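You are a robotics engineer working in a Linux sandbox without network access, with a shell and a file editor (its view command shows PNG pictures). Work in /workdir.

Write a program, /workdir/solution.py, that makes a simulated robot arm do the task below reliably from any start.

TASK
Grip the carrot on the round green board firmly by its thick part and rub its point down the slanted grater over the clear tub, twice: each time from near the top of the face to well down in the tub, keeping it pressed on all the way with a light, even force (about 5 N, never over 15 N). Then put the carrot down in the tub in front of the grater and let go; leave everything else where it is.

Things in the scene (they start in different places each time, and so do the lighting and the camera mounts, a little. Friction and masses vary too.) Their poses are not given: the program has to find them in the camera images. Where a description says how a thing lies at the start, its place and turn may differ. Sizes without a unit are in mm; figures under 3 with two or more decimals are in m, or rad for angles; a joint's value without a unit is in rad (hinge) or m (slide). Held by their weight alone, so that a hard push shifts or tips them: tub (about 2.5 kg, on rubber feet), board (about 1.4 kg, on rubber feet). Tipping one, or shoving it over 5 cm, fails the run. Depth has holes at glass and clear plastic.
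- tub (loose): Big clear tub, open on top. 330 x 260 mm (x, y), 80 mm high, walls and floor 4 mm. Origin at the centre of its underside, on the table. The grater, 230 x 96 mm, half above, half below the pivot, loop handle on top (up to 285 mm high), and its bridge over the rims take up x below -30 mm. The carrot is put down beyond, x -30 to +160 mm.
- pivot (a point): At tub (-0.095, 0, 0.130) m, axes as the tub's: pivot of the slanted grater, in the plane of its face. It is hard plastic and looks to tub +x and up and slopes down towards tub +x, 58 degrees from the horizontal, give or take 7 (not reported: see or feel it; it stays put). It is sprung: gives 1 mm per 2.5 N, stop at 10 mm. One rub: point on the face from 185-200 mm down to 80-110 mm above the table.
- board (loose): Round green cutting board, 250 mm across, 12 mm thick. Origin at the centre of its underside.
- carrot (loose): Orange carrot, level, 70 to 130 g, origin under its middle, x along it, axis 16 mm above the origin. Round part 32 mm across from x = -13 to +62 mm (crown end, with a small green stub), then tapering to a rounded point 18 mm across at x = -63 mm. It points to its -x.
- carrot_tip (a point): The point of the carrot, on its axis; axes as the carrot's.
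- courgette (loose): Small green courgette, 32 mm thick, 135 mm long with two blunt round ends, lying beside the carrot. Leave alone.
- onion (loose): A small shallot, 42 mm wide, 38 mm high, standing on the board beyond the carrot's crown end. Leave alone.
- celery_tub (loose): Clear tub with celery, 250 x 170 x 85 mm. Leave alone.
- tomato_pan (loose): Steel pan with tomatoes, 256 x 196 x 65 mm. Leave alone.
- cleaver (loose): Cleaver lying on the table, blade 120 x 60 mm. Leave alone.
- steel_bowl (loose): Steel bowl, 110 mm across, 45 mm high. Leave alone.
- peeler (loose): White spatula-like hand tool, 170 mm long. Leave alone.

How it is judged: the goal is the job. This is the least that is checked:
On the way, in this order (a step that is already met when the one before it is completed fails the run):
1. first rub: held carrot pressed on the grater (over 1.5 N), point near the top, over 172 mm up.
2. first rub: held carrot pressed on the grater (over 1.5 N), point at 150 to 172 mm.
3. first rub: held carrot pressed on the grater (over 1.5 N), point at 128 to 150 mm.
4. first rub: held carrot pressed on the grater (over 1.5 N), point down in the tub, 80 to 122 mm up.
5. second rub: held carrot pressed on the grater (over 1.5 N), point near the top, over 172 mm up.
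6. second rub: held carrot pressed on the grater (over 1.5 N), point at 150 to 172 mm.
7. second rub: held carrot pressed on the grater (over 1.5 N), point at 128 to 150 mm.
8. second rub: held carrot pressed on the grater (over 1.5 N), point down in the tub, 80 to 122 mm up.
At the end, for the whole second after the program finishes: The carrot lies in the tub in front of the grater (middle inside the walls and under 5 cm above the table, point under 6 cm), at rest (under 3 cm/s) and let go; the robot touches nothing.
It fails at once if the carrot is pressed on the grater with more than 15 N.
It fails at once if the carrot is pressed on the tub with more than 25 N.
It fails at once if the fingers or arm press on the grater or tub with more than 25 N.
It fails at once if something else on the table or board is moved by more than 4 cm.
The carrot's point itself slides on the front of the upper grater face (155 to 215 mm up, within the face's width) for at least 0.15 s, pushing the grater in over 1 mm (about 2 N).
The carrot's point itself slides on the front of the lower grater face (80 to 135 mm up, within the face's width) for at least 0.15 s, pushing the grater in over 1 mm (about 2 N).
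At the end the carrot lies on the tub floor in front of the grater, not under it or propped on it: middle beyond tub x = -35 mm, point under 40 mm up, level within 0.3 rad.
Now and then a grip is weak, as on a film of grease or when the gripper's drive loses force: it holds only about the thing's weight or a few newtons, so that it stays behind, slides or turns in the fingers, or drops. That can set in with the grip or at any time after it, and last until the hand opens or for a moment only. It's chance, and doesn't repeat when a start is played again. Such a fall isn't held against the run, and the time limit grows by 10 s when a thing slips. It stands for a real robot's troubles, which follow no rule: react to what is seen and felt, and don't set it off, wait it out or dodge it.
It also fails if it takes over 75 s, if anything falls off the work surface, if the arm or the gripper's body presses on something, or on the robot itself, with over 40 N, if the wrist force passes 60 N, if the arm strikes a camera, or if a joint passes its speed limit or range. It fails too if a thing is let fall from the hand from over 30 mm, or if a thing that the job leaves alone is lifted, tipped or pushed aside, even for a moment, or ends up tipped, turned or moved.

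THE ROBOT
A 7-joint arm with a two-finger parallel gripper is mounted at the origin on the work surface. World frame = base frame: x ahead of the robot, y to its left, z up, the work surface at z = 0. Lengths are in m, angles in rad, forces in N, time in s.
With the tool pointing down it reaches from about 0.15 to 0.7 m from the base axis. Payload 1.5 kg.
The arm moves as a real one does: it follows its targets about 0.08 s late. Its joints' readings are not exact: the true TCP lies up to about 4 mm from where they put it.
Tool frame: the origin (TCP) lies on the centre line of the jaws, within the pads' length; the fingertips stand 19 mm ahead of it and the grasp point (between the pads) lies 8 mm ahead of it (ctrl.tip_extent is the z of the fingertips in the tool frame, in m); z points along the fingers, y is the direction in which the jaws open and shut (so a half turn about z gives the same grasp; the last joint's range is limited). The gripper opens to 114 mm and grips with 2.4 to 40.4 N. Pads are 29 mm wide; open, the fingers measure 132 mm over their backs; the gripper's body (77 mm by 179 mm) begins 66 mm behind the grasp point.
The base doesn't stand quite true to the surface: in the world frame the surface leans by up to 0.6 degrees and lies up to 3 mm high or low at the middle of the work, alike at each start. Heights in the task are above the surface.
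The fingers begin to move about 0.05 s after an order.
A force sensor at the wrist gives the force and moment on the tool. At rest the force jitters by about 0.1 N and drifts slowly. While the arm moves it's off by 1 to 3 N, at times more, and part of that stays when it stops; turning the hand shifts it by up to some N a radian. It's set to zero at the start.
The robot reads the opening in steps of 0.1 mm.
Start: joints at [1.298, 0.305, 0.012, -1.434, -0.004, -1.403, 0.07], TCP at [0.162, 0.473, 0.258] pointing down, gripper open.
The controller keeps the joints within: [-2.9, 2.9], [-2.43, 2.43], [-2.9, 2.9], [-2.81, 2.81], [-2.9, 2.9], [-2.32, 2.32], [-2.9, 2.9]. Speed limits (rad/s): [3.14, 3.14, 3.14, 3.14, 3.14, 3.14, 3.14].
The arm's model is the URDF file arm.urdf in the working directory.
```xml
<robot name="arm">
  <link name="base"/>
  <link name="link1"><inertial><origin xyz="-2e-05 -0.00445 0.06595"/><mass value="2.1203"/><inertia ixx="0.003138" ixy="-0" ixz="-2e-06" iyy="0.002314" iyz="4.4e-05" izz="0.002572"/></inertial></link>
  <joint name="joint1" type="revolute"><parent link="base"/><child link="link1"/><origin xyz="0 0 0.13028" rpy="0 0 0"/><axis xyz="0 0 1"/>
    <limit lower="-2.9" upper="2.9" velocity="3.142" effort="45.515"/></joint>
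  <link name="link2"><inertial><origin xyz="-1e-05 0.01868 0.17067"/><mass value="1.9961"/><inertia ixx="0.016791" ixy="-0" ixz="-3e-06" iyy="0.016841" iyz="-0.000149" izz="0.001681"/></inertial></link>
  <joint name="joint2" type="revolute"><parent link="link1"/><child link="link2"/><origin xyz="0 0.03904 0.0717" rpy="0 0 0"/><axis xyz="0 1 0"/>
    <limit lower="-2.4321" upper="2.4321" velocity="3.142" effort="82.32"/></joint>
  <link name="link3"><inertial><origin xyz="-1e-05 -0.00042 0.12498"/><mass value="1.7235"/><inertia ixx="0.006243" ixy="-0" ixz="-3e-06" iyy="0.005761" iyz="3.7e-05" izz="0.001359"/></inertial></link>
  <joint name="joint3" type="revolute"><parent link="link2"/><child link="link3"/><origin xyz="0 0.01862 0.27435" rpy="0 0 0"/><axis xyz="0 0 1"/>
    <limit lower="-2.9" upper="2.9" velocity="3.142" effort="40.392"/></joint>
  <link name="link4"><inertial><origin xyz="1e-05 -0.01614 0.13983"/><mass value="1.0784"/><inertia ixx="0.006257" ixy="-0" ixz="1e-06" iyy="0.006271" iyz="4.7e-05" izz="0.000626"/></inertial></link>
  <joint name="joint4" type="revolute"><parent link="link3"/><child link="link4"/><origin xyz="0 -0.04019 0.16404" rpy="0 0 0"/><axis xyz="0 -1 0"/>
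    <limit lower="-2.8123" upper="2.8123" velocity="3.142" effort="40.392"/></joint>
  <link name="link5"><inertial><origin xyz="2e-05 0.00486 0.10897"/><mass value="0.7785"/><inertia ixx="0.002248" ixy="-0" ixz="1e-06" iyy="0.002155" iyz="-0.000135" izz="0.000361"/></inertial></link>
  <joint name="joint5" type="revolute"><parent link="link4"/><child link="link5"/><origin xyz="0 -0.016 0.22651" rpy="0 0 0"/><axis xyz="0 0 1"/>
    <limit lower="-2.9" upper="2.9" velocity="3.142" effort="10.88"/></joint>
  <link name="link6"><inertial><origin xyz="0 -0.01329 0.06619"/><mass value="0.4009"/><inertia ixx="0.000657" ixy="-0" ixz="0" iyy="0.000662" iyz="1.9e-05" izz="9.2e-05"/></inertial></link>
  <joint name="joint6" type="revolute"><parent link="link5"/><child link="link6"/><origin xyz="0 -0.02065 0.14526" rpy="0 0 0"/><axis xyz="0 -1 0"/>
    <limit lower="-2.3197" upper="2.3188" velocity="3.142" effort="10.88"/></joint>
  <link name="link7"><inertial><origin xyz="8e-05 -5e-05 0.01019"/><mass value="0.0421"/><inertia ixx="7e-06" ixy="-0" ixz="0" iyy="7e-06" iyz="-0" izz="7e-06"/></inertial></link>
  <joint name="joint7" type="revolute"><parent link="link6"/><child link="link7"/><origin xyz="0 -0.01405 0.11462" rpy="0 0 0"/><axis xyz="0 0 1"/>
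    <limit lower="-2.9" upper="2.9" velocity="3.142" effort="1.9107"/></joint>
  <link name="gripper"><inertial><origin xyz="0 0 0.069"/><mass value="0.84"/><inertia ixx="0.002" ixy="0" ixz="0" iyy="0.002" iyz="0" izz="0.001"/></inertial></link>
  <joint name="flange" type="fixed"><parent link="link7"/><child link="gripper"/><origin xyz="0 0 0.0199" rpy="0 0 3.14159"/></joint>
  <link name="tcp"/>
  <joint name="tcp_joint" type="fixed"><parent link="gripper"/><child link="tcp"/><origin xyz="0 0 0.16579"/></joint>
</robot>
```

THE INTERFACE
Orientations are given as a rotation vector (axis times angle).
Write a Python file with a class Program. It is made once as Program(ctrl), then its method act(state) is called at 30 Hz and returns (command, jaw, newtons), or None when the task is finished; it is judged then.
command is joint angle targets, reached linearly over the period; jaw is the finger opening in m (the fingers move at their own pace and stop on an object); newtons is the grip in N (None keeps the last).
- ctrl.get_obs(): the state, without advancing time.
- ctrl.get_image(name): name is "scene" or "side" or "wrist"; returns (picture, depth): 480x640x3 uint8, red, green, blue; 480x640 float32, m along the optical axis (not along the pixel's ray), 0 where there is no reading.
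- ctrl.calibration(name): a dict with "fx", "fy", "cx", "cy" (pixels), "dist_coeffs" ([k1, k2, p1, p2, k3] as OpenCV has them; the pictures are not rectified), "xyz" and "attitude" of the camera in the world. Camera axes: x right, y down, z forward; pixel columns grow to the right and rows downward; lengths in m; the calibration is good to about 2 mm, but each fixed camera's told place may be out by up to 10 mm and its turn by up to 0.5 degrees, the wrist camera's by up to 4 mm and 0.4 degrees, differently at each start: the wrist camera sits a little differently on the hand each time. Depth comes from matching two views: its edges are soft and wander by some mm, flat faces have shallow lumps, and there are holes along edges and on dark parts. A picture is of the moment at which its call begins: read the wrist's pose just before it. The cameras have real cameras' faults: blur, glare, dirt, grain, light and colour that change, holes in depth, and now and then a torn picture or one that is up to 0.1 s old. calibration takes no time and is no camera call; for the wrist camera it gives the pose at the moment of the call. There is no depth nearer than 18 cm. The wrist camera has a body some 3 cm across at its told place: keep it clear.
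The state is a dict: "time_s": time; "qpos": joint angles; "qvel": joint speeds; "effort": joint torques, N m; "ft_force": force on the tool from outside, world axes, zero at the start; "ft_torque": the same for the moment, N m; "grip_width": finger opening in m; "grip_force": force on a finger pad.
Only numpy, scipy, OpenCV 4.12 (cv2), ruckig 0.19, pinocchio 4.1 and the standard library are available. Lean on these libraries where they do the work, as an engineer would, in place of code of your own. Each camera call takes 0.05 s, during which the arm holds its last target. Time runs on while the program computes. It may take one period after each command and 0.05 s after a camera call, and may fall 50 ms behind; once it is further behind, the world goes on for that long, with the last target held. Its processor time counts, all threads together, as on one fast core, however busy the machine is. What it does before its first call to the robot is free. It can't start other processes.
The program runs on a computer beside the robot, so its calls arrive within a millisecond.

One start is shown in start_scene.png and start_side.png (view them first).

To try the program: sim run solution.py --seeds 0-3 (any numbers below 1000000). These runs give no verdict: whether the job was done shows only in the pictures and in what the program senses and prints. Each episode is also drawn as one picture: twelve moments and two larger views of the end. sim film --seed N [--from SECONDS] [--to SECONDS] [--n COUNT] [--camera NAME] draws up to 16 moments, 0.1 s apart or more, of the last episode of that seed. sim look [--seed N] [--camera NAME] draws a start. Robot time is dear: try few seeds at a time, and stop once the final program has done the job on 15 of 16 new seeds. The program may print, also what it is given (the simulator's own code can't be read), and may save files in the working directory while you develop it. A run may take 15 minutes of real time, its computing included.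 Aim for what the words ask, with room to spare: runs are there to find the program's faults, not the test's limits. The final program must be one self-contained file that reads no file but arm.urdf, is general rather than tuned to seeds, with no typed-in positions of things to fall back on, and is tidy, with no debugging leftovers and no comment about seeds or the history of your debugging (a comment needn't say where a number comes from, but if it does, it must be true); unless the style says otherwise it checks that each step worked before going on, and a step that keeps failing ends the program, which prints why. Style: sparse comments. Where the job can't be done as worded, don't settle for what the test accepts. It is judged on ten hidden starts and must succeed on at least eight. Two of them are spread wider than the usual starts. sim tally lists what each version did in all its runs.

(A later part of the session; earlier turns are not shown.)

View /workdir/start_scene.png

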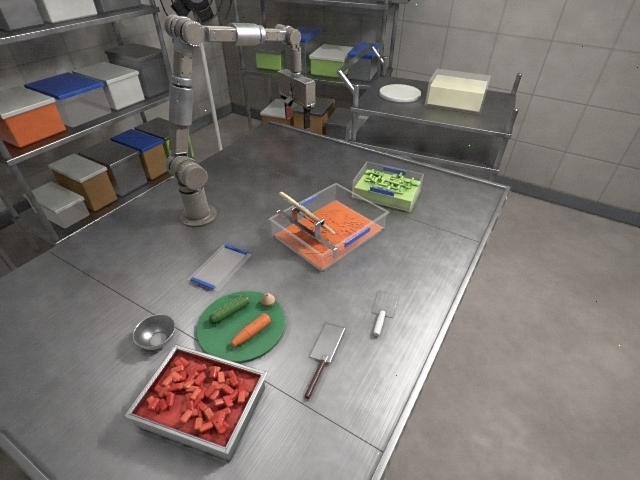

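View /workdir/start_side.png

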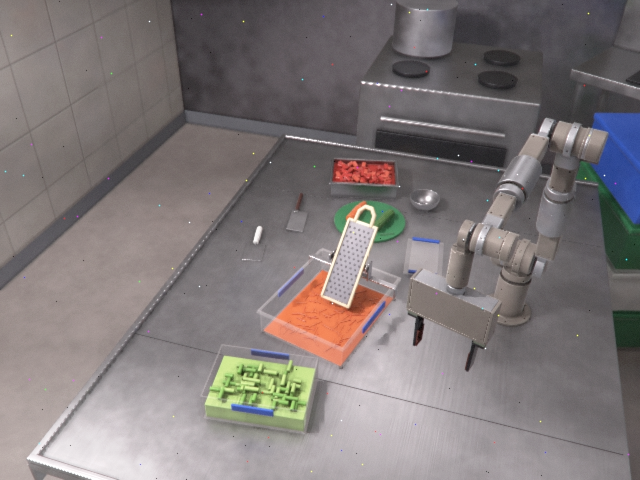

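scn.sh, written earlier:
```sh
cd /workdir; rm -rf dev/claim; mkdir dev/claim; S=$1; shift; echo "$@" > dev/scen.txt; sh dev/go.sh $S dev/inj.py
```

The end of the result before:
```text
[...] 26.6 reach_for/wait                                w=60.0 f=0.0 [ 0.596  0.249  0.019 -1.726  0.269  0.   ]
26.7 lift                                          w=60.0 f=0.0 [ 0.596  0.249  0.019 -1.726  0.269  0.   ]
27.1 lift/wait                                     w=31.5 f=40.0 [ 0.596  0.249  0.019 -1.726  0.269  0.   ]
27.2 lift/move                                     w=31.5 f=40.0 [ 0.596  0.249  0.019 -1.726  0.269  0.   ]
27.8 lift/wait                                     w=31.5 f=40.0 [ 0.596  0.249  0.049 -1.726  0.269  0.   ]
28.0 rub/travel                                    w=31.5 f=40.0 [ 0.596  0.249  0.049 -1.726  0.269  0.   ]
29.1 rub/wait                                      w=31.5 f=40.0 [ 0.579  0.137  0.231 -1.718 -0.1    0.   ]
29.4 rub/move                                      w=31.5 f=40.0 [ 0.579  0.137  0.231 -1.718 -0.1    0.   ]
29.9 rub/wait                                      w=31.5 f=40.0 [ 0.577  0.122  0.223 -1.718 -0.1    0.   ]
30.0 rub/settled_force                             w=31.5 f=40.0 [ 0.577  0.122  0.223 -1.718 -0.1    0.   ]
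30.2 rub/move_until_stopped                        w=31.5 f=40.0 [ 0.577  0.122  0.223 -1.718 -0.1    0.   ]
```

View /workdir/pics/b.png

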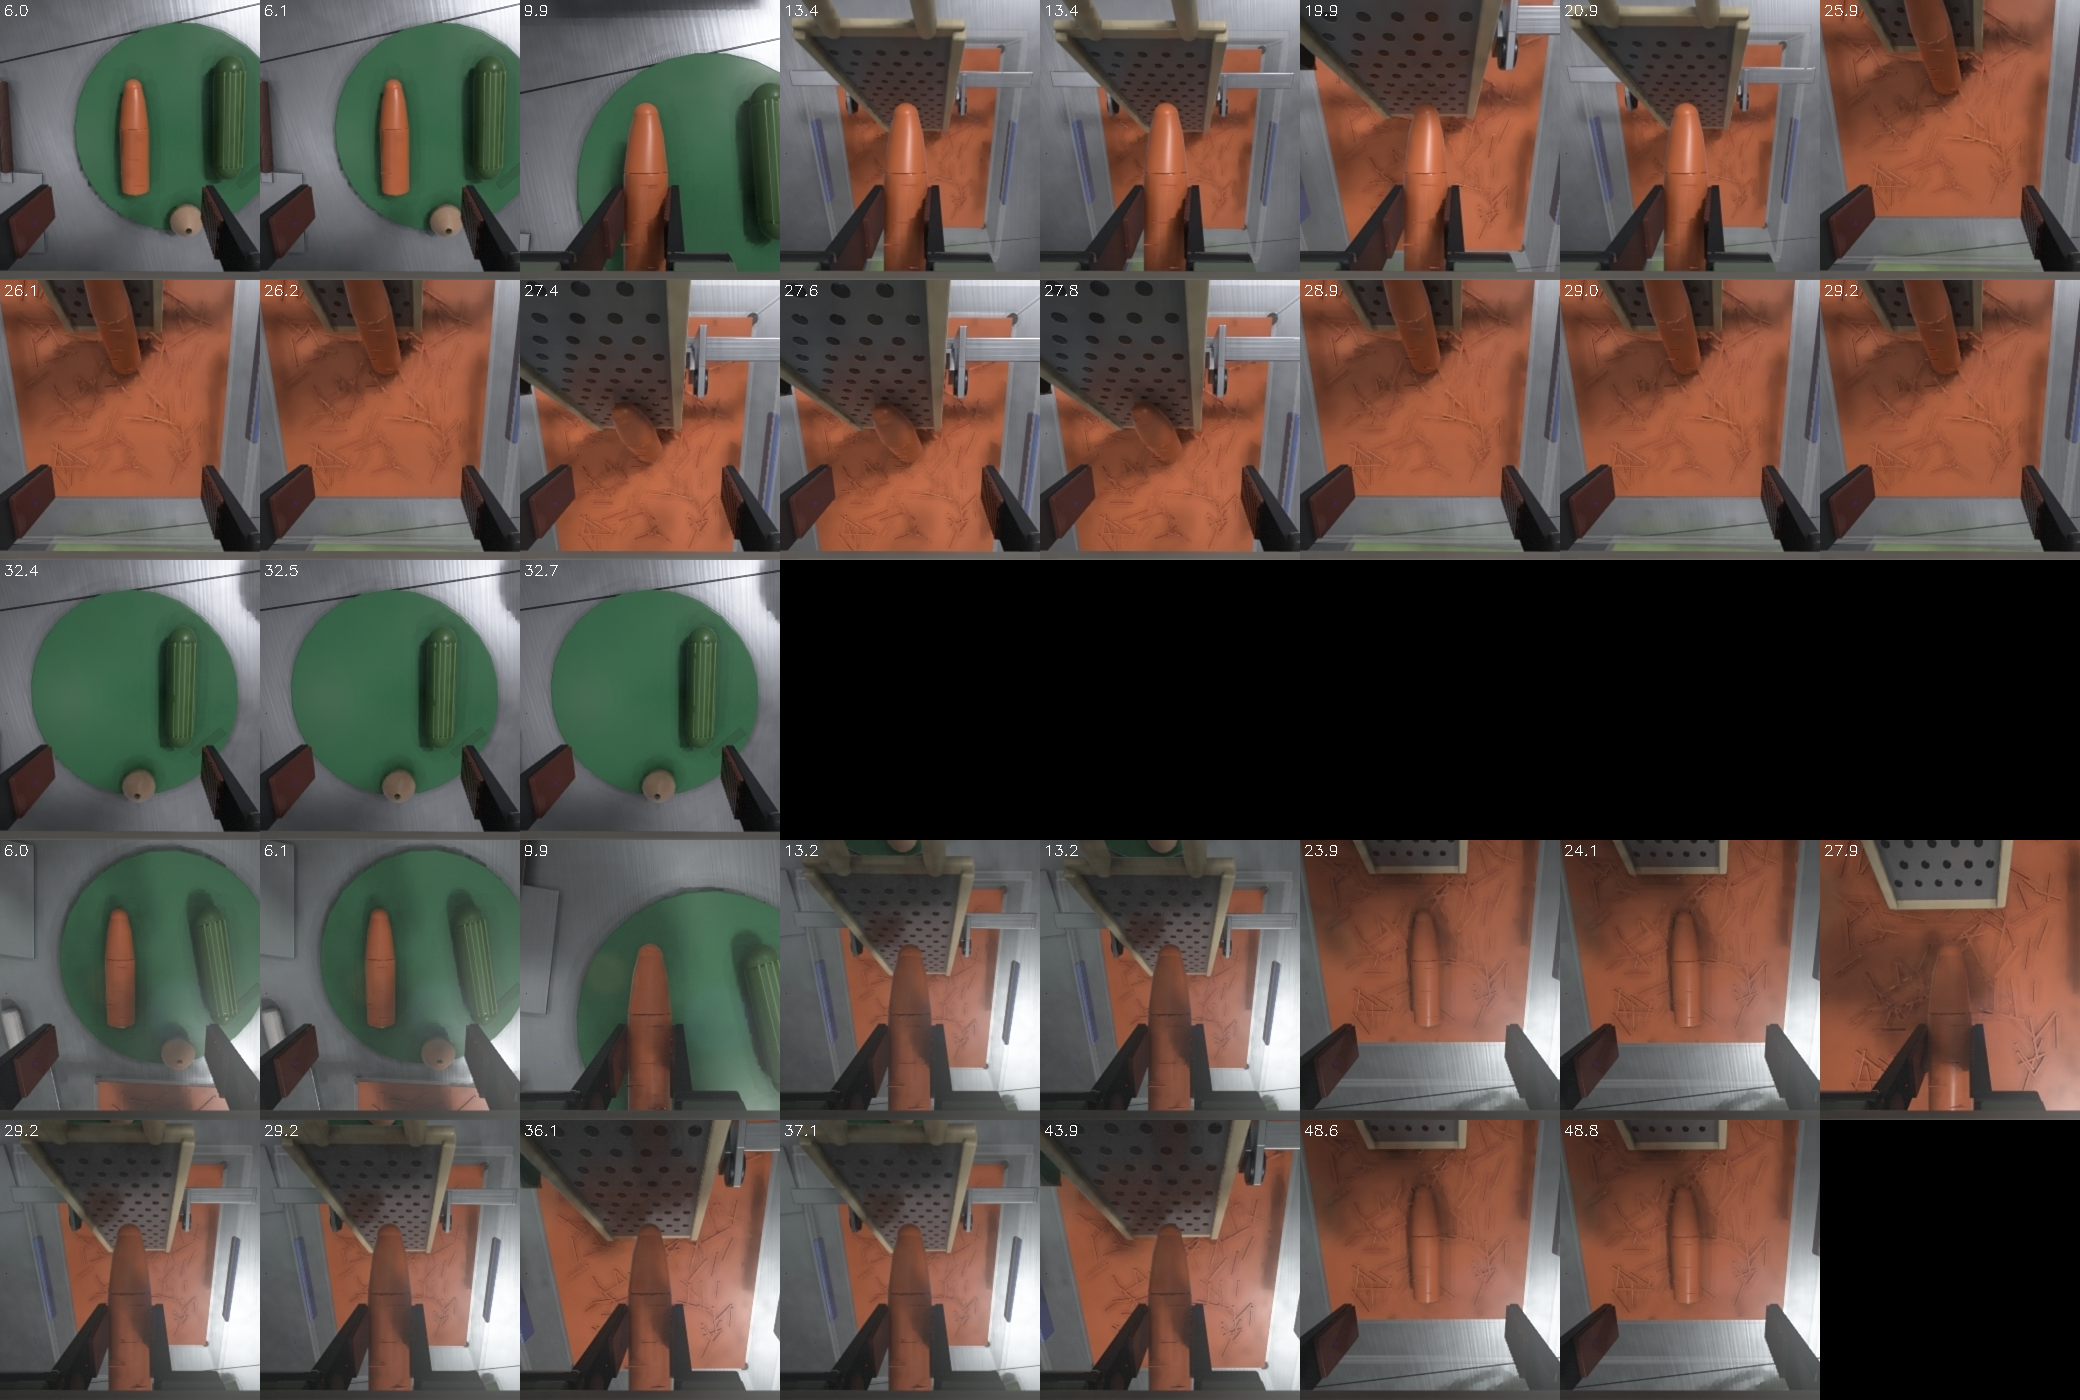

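```bash
cd /workdir; cat > dev/t4.py <<'E'
import sys;sys.path.insert(0,'.')
from u import *
from solution import *
def mk(d):
    P=Program(None);T=Tub.__new__(Tub);T.__dict__.update(d['tub']);P.tub=T;P.obstacles=T.outline();P.state=d['log'][-1];P.q=P.state['cmd'];P.pose=P.state['pose'];return P
d=pickle.load(open('data/r_010.pkl','rb'));P=mk(d);T=P.tub;out=[]
for i in d['img']:
    if 25<i['t']<27.5:
        v=View(*i['a']);im=i['a'][1][...,::-1].copy();m=v.valid&v.orange&(v.height>.017)&(v.height<.15);im[m]=(255,0,255);im[i['a'][2]==0]//=3;out.append(im)
        for p in clusters(v.xyz[m],.005)[:2]:
            if len(p)>30: c,e=fit_carrot(p);print(i['cam'],len(p),T.local(c.middle),c.ahead@T.axes,e,np.sqrt(np.linalg.eigvalsh(np.cov(p.T))))
cv2.imwrite('pics/a.png',np.vstack([np.hstack(out[2:4]),np.hstack(out[4:6])]))
d=pickle.load(open('data/r_009.pkl','rb'));P=mk(d);T=P.tub
v=View(*d['img'][-1]['a']);c=find_carrot(v,.002);print(T.local(c.middle),c.ahead@T.axes)
vp=P.viewpoint(c);print(vp,P.room(vp),P.room(P.pose),P.pose)
for vias in P.routes(P.pose,vp):
    path=sample_path([P.pose,*vias,vp],.35);print(min(P.room(p) for p in path),P.arm.follow(path,P.q) is not None)
g,j=P.plan_grasp(c,v);print(g,j);P.jaw=j;vp=shifted(g,-APPROACH*hand_axes(g)[:,2]);print(P.room(vp))
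for vias in P.routes(P.pose,vp):
    path=sample_path([P.pose,*vias,vp],.35);print(min(P.room(p) for p in path),P.arm.follow(path,P.q) is not None)
E
python3 dev/t4.py
```

View /workdir/pics/a.png

```text
wrist 2163 [-0.0292  0.0026  0.0412] [ 0.5258  0.084  -0.8465] 0.0034007971114020296 [0.0056 0.0164 0.0196]
wrist 176 [-0.0637 -0.0494  0.0424] [-0.3839  0.0117  0.9233] 0.0017056564030387407 [0.0011 0.0066 0.0165]
wrist 2064 [-0.0298  0.0024  0.0426] [ 0.5266  0.0965 -0.8446] 0.003075998666230679 [0.0055 0.0151 0.0198]
wrist 151 [-0.0626 -0.0487  0.043 ] [-0.3498  0.136   0.9269] 0.0014155628696562418 [0.0013 0.0076 0.0169]
wrist 2053 [-0.0291  0.0029  0.0414] [ 0.5202  0.1004 -0.8481] 0.0036043975545927485 [0.0057 0.0164 0.0201]
wrist 168 [-0.0626 -0.0489  0.0427] [-0.3467  0.1639  0.9235] 0.0013203053757849651 [0.0013 0.0073 0.0162]
scene 7412 [-0.7999 -0.0767  0.0532] [ 0.0011  1.     -0.0065] 0.03649951126319105 [0.0065 0.0494 0.0667]
scene 97 [-0.0826  0.0103  0.0548] [ 0.5638  0.1995 -0.8014] 0.007796058315933126 [0.0118 0.0194 0.0295]
side 284 [-0.035   0.0027  0.0498] [-0.2217 -0.8676 -0.4451] 0.007356670888231732 [0.0053 0.0188 0.0242]
side 200 [-0.8143 -0.1565  0.0571] [ 0.9811 -0.1896 -0.0389] 0.007270017037785233 [0.0046 0.0174 0.0423]
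wrist 2185 [-0.0415  0.0111  0.0568] [ 0.494   0.375  -0.7844] 0.00693427821238481 [0.0125 0.0193 0.0273]
[-0.2114 -0.0336  0.0146] [-0.5349 -0.8449  0.0063]
[ 0.5111 -0.0775  0.1959  2.0989  0.      0.    ] 0.0551095117464026 0.025618296091817153 [ 0.3629 -0.0638  0.1259  0.5502  0.      0.    ]
0.02026511550309028 True
0.0 True
0.0 True
0.0 True
0.0 True
0.011314940661597788 True
0.02561829609181716 True
[ 0.4417  0.0117  0.0209 -1.0427  0.0063  0.45  ] 0.048
0.007023543846419972
0.003931957982643483 True
0.0 True
0.0 True
0.0 True
0.0 True
0.0 True
0.0 True
0.0 True
```

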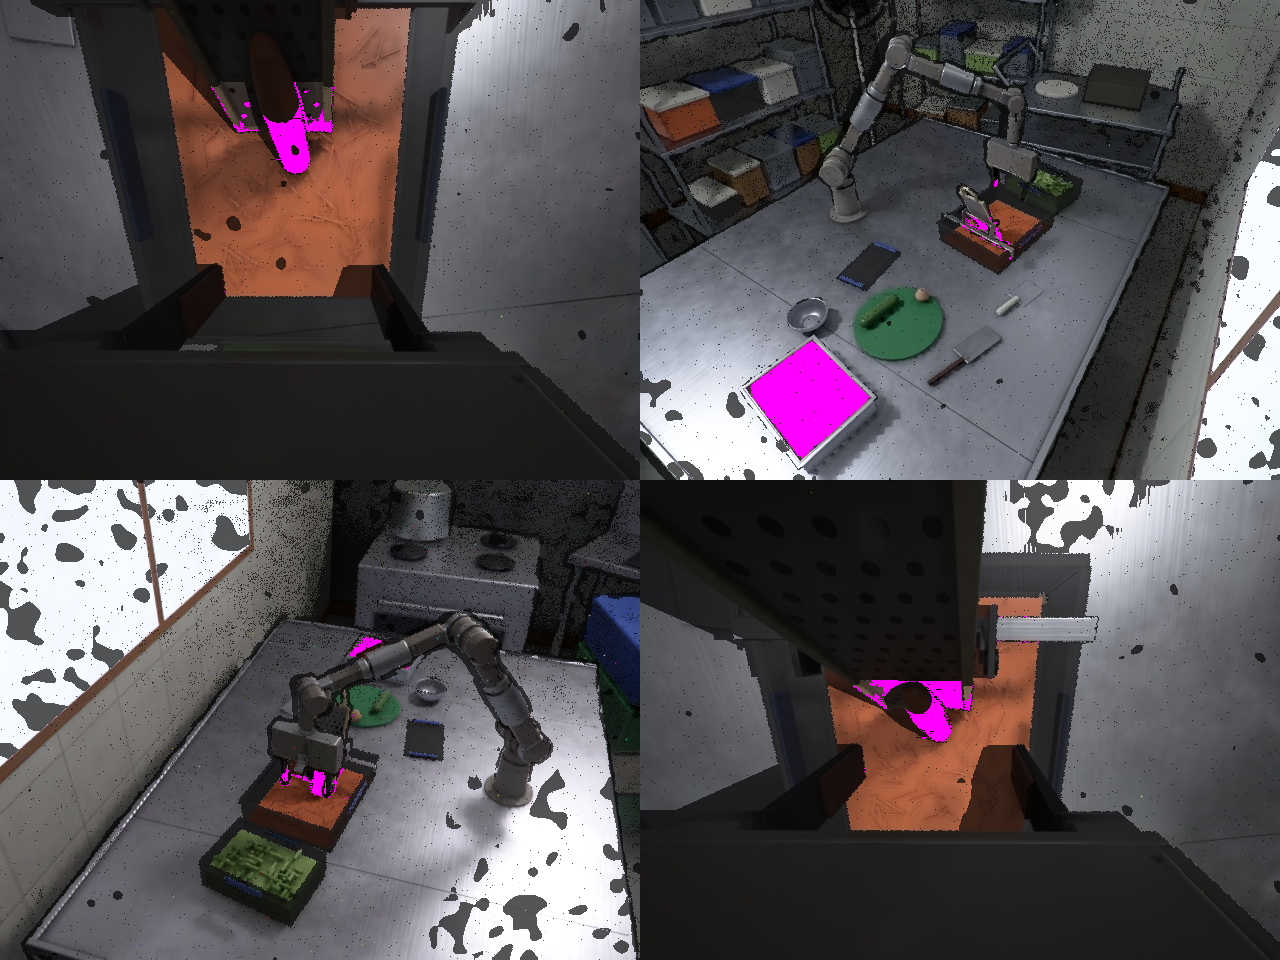

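```bash
cd /workdir; PYTHONPATH=dev python3 - <<'E'
from ed import *
import ed
rep('''def find_carrot(view, tolerance, near=None):
    """The best-fitting orange thing of a carrot's size, or None."""
    raised = view.points(0.017, 0.12, view.orange)
''','''def find_carrot(view, tub, tolerance, near=None):
    """The best-fitting orange thing of a carrot's size, or None."""
    raised = view.points(0.017, 0.15, view.orange)
    raised = raised[~tub.on_face(raised, 0.009)]  # the face mirrors the gratings
''')
rep("    def holds(self",'''    def on_face(self, points, tolerance):
        offset = points - self.pivot
        return ((np.abs(offset @ self.normal) < tolerance) & (np.abs(offset @ self.axes[:, 1]) < 0.06)
                & (np.abs(offset @ self.uphill) < 0.125))

    def holds(self''')
rep('''        return (find_carrot(views[0], 0.004, self.board) or find_carrot(views[1], 0.004, self.board)
                or Carrot(self.board, -self.tub.axes[:, 0]))''','''        seen = (find_carrot(view, self.tub, 0.004, self.board) for view in views)
        return next(filter(None, seen), Carrot(self.board + RADIUS * UP, -self.tub.axes[:, 0]))''')
rep("find_carrot(View(*self.picture(camera)), 0.004)","find_carrot(View(*self.picture(camera)), self.tub, 0.004)")
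rep("find_carrot(view, 0.002)","find_carrot(view, self.tub, 0.002)")
between("    def routes(","    def carrot_at(",'''    def ways_out(self, pose):
        """Ways from a pose to carrying height: straight up, or first away from the grater's top."""
        z = max(pose[2], self.tub.origin[2] + CARRY_HEIGHT)
        away = shifted(pose, 0.09 * unit((pose[:3] - self.tub.pivot - 0.12 * self.tub.uphill) * [1, 1, 0]))
        return [at_height(pose, z)], [shifted(away, 0.03 * UP), at_height(away, z)]

    def routes(self, start, goal):
        """Ways between two poses: straight, lifted, round the grater, and over it."""
        if np.linalg.norm((goal - start)[:2]) < 0.12:
            yield []
        order = 1 if self.tub.local(start[:3])[0] < self.tub.local(goal[:3])[0] else -1
        near = self.tub.near_side()
        for out, back in itertools.product(self.ways_out(start), self.ways_out(goal)):
            for corners in DETOURS:
                vias = [np.r_[self.tub.world(x, near * y, CARRY_HEIGHT), start[3:] + share * (goal[3:] - start[3:])]
                        for (x, y), share in zip(corners[::order], np.linspace(0.3, 0.8, len(corners)))]
                for via in vias:
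                    via[3] = np.clip(via[3], heading(via) - 2.5, heading(via) + 2.5)
                yield [*out, *vias, *back[::-1]]
        yield [at_height(start, 0.36), at_height(goal, 0.36)]

''')
rep("MAX_GRIPS = 6\n","""MAX_GRIPS = 6
# Corners of ways round the grater, in the tub's frame with +y on the robot's side.
DETOURS = ([], [(-0.25, 0.20), (0.03, 0.20)], [(-0.33, 0.22), (0.06, 0.22)], [(-0.42, 0.25), (0.10, 0.25)],
           [(-0.36, -0.15), (-0.36, 0.22), (0.06, 0.22)], [(-0.25, -0.20), (0.03, -0.20)])
""")
between("    def travel(","    # Seeing",'''    def try_travel(self, goal):
        """Go to a pose by the first clear route; False if there is none."""
        at_ends = 0.7 * min(self.room(self.pose), self.room(goal))
        for margin, speed in ((0.025, 0.35), (0.012, 0.2)):
            for vias in self.routes(self.pose, goal):
                path = sample_path([self.pose, *vias, goal], speed)
                if all(self.room(pose) >= min(margin, at_ends) for pose in path[::2]):
                    joints = self.arm.follow(path, self.q)
                    if joints is not None:
                        for self.q in joints:
                            yield
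                        self.pose = goal
                        return True
        return False

    def travel(self, goal):
        if not (yield from self.try_travel(goal)):
            raise Failure("there is no clear way to the next place")

''')
between("    def viewpoint(","    def look_down_at(",'''    def viewpoint(self, carrot):
        """A clear, reachable pose from which the wrist camera has depth on all of a carrot, or None."""
        top = carrot.middle + TIP * abs(carrot.ahead[2]) * UP
        for up, turn, back in itertools.product((0.105, 0.18, 0.3), (0, 0.8, -0.8, np.pi, 1.6, -1.6), (0.03, -0.01, 0.1)):
            yaw = heading(carrot.ahead) + turn
            pose = hand_pose(top + rot(2, yaw) @ [-back - 0.1 * abs(carrot.ahead[2]), -0.015, up], yaw)
            if self.room(pose) > 0.025 and self.arm.reaches(pose):
                return pose
        return None

    def likely_places(self, guess):
        usual = -self.tub.axes[:, 0]
        in_tub = Carrot(self.tub.world(0.05, 0, 0.095), usual)
        if guess:
            yield Carrot(guess.middle, np.copysign(1, guess.ahead @ usual) * guess.ahead)
        elif self.tub.local(self.last_held_at)[0] > PIVOT[0] and self.tub.holds(self.last_held_at):
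            yield in_tub
        for camera in ("scene", "side"):
            seen = find_carrot(View(*self.picture(camera)), self.tub, 0.004)
            if seen:
                yield Carrot(seen.middle, np.copysign(1, seen.ahead @ usual) * seen.ahead)
        if self.last_held_at is not None:
            yield Carrot(at_height(self.last_held_at, 0.095), usual)
        yield in_tub
        yield Carrot(self.board + 0.05 * UP, usual)

''')
rep('''def at_height(pose, z):
    return shifted(pose, UP * (z - pose[2]))''','''def at_height(pose, z):
    return np.r_[pose[:2], z, pose[3:]]''')
rep('''        if pose is None:
            return None
        yield from self.travel(pose)
''','''        if pose is None or not (yield from self.try_travel(pose)):
            return None
''')
rep('''                if np.linalg.norm((carrot.middle - place.middle)[:2]) > 0.06 or carrot.ahead @ place.ahead < 0.8:
''','''                off_centre = np.linalg.norm((carrot.middle - place.middle)[:2]) > 0.08
                if off_centre or abs(wrap(heading(carrot.ahead) - heading(place.ahead))) > 0.7:
''')
between("        rolls = (0, 0.15","                if (dip < 0.024",'''        upper_side = unit(UP - carrot.ahead[2] * carrot.ahead)
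        rolls = (0, 0.15, -0.15, 0.3, -0.3, 0.45, -0.45)
        for_rubbing = list(itertools.product((1,), (0.012, 0.028), rolls, (0.26, 0.0, 0.5)))
        for_moving = list(itertools.product((1, -1), (0.012, 0.028), rolls, (0.0, 0.26, 0.5, -0.3, -0.6, 0.8)))
        for grasps, margin, jaw in ((for_rubbing, 0.008, 0.06), (for_rubbing, 0.005, 0.048), (for_moving, 0.005, 0.05),
                                    (for_moving, 0.001, 0.05), (for_moving, 0.001, 0.042)):
            for sense, back, roll, pitch in grasps:
                # Raised just enough for the lowest corner of the fingertips to clear what the carrot lies on.
                dip = (0.011 * np.cos(pitch) + 0.0145 * abs(np.sin(pitch))) * np.cos(roll)
                dip += (jaw / 2 + 0.005) * abs(np.sin(roll))
                pose = hand_pose(carrot.middle - back * carrot.ahead + max(0, dip - 0.012) * upper_side,
                                 heading(sense * carrot.ahead), sense * (pitch + rise), roll)
''')
rep("np.arctan(z / x), roll)","np.clip(np.arctan(z / x), -0.3, 0.3), roll)")
rep('''            yield from self.move(min(0, rest[2] + doubt''','''            doubt += TIP * abs(self.carrot_at(rest).ahead[2])
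            yield from self.move(min(0, rest[2] + doubt''')
rep("self.move_until_stopped(lowest, 0.03, zero, 3.5)","self.move_until_stopped(lowest, 0.035, zero, 3.5)")
rep('''    def check_grip(self, tolerance=0.0035):
        """Feel and see that the carrot sits in the hand as before; returns how far its point is off."""''','''    def check_grip(self, tolerance=0.0035, adopt=False):
        """Feel and see that the carrot sits in the hand as before; adopt takes its point to be where it is seen."""''')
rep("            return 0.0\n","            return\n")
rep("                return error\n",'''                if adopt:
                    self.held = Carrot(self.held.middle + error * self.held.ahead, self.held.ahead)
                return
''')
rep('''        error = yield from self.check_grip(0.009)
        self.held = Carrot(self.held.middle + error * self.held.ahead, self.held.ahead)
''','''        yield from self.check_grip(0.009, adopt=True)
''')
rep('''        yield from self.check_grip()
        if self.face_offset is None and self.refine_face():
            self.face_offset = 0.0
''','''        yield from self.check_grip(0.0055, adopt=self.face_offset is None)
        if self.face_offset is None and self.refine_face():
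            self.face_offset = 0.0
''')
rep('''        try:
            if not (yield from self.move_until_stopped(shifted(top''','''        try:
            self.feel_grip()
            if not (yield from self.move_until_stopped(shifted(top''')
rep('''            lies = Carrot(self.pose[:3], hand_axes(self.pose)[:, 0])''','''            lies = Carrot(rest[:3], direction(rest[3], 0))''')
save()
E
sed -i 's/def check_grip(s,\*a)/def check_grip(s,*a,**k)/' dev/kin.py
OMP_NUM_THREADS=1 OPENBLAS_NUM_THREADS=1 python3 dev/kin.py 200
sh dev/scn.sh 8-11 rub/settled_force:1:0:drop:0.4 rub/travel:0:1.5:drop:0.4 press_along:0:2.3:drop:0.4 rub/travel:0:2.5:drop:0.4
```

```text
Counter({'Done: rubbed twice, and the carrot lies in the tub.': 200})
193 Done: rubbed twice, and the carrot lies in the tub. 45.9 1.57 0.01 0 [0.62 0.14] 75 0.64 [ 0.45 -0.18] [('rest', 0.0, 0.26, 0.0), ('rest', 0.0, 0.26, 0.0)]
t [29.25 35.5 ] [45.4 47.9] Counter({('rest', 0.0, 0.26, 0.0): 236, ('rest', 0.0, 0.0, 0.0): 17, ('rest', 0.4, 0.26, 0.0): 10, ('rest', 0.0, 0.26, -0.15): 9, ('rest', 0.0, 0.26, 0.15): 8, ('rest', 0.4, 0.26, 0.15): 5, ('rest', 0.0, 0.26, 0.3): 5, ('rest', 0.4, 0.26, 0.3): 4, ('rest', 0.0, 0.26, -0.3): 2, ('rest', 0.0, 0.0, -0.15): 2, ('rest', 0.0, 0.0, 0.15): 1, ('rest', 0.8, 0.26, 0.3): 1})
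seed 8: ran (55.27 s)
  peaks (forces smoothed over 0.04 s; joint_speed as a share of its limit): {'wrist_N': 6.38, 'joint_speed': 0.57}
  printed:
    SCENARIO rub/travel:0:2.5:drop:0.4
    inject at 12.5
    13.4 s: the carrot is slipping out or gone; letting go and looking again.
    rub t=37.8 F 4.3/5.2/6.4 surf 2.1->1.9
    rub t=45.5 F 4.2/5.1/6.3 surf 2.1->2.0
    Done: rubbed twice, and the carrot lies in the tub.
    fit1.6 fit0.6 fit0.6 tip-1 fit0.7 fit0.8 fit0.8 fit0.7 fit0.6 fit0.5 tip+2 tip+0 tip-2 tip+0 tip-2 fit0.6 fit0.6
    data/r_015.pkl (array([ 0.533,  0.205, -0.004]), array([82. , 62.7]), array([ 0.51, -0.31,  0.01]))
seed 9: ran (50.63 s, 0.05 s of it while the program computed)
  peaks (forces smoothed over 0.04 s; joint_speed as a share of its limit): {'wrist_N': 6.81, 'joint_speed': 0.71}
  printed:
    SCENARIO rub/travel:0:1.5:drop:0.4
    inject at 11.5
    13.2 s: the carrot is slipping out or gone; letting go and looking again.
    rub t=33.1 F 4.5/5.2/5.9 surf 0.8->0.9
    rub t=40.7 F 4.4/5.2/6.1 surf 0.5->0.8
    Done: rubbed twice, and the carrot lies in the tub.
    fit1.9 fit0.6 fit0.6 tip-1 fit2.4 fit0.6 fit0.6 fit0.6 fit0.6 tip+2 tip-2 tip-1 tip-1 tip-1 fit0.6 fit0.6
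    data/r_014.pkl (array([ 0.585,  0.175, -0.004]), array([81.5, 60.5]), array([ 0.54, -0.19,  0.01]))
seed 10: ran (56.3 s, 0.07 s of it while the program computed)
  peaks (forces smoothed over 0.04 s; joint_speed as a share of its limit): {'wrist_N': 11.23, 'joint_speed': 0.56}
  printed:
    SCENARIO rub/settled_force:1:0:drop:0.4
    rub t=16.2 F 4.0/5.3/6.4 surf 0.0->0.0
    inject at 21.8
    22.6 s: the carrot is slipping out or gone; letting go and looking again.
    rub t=46.3 F 4.3/5.3/6.5 surf -1.9->-1.8
    Done: rubbed twice, and the carrot lies in the tub.
    fit1.9 fit0.5 fit0.6 tip-1 tip+1 tip+0 tip+0 fit0.5 fit0.6 fit0.6 fit0.5 fit0.6 fit0.6 tip+1 tip-2 tip+1 fit0.5 fit0.6
    data/r_016.pkl (array([ 0.601,  0.199, -0.007]), array([65.2, 58.1]), array([ 0.5 , -0.13,  0.  ]))
seed 11: ran (47.89 s, 0.06 s of it while the program computed)
  peaks (forces smoothed over 0.04 s; joint_speed as a share of its limit): {'wrist_N': 8.81, 'joint_speed': 0.48}
  printed:
    SCENARIO press_along:0:2.3:drop:0.4
    inject at 17.3
    rub t=15.8 F 3.2/5.1/6.0 surf 0.9->1.9
    18.0 s: the carrot is slipping out or gone; letting go and looking again.
    rub t=30.3 F 4.4/5.2/6.3 surf -0.5->-0.2
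    rub t=38.0 F 4.2/5.2/6.3 surf -0.8->-0.6
    Done: rubbed twice, and the carrot lies in the tub.
    fit1.6 fit0.6 fit0.6 tip+0 tip+1 fit0.6 fit0.6 tip+0 tip+0 tip+0 tip+0 tip+0 fit0.6 fit0.6
    data/r_013.pkl (array([ 0.519,  0.212, -0.004]), array([62.6, 53.2]), array([ 0.65, -0.22,  0.01]))
seed 8 drawn, picture: /workdir/pics/film_23_8.png
seed 9 drawn, picture: /workdir/pics/film_23_9.png
seed 10 drawn, picture: /workdir/pics/film_23_10.png
seed 11 drawn, picture: /workdir/pics/film_23_11.png
4 run
```

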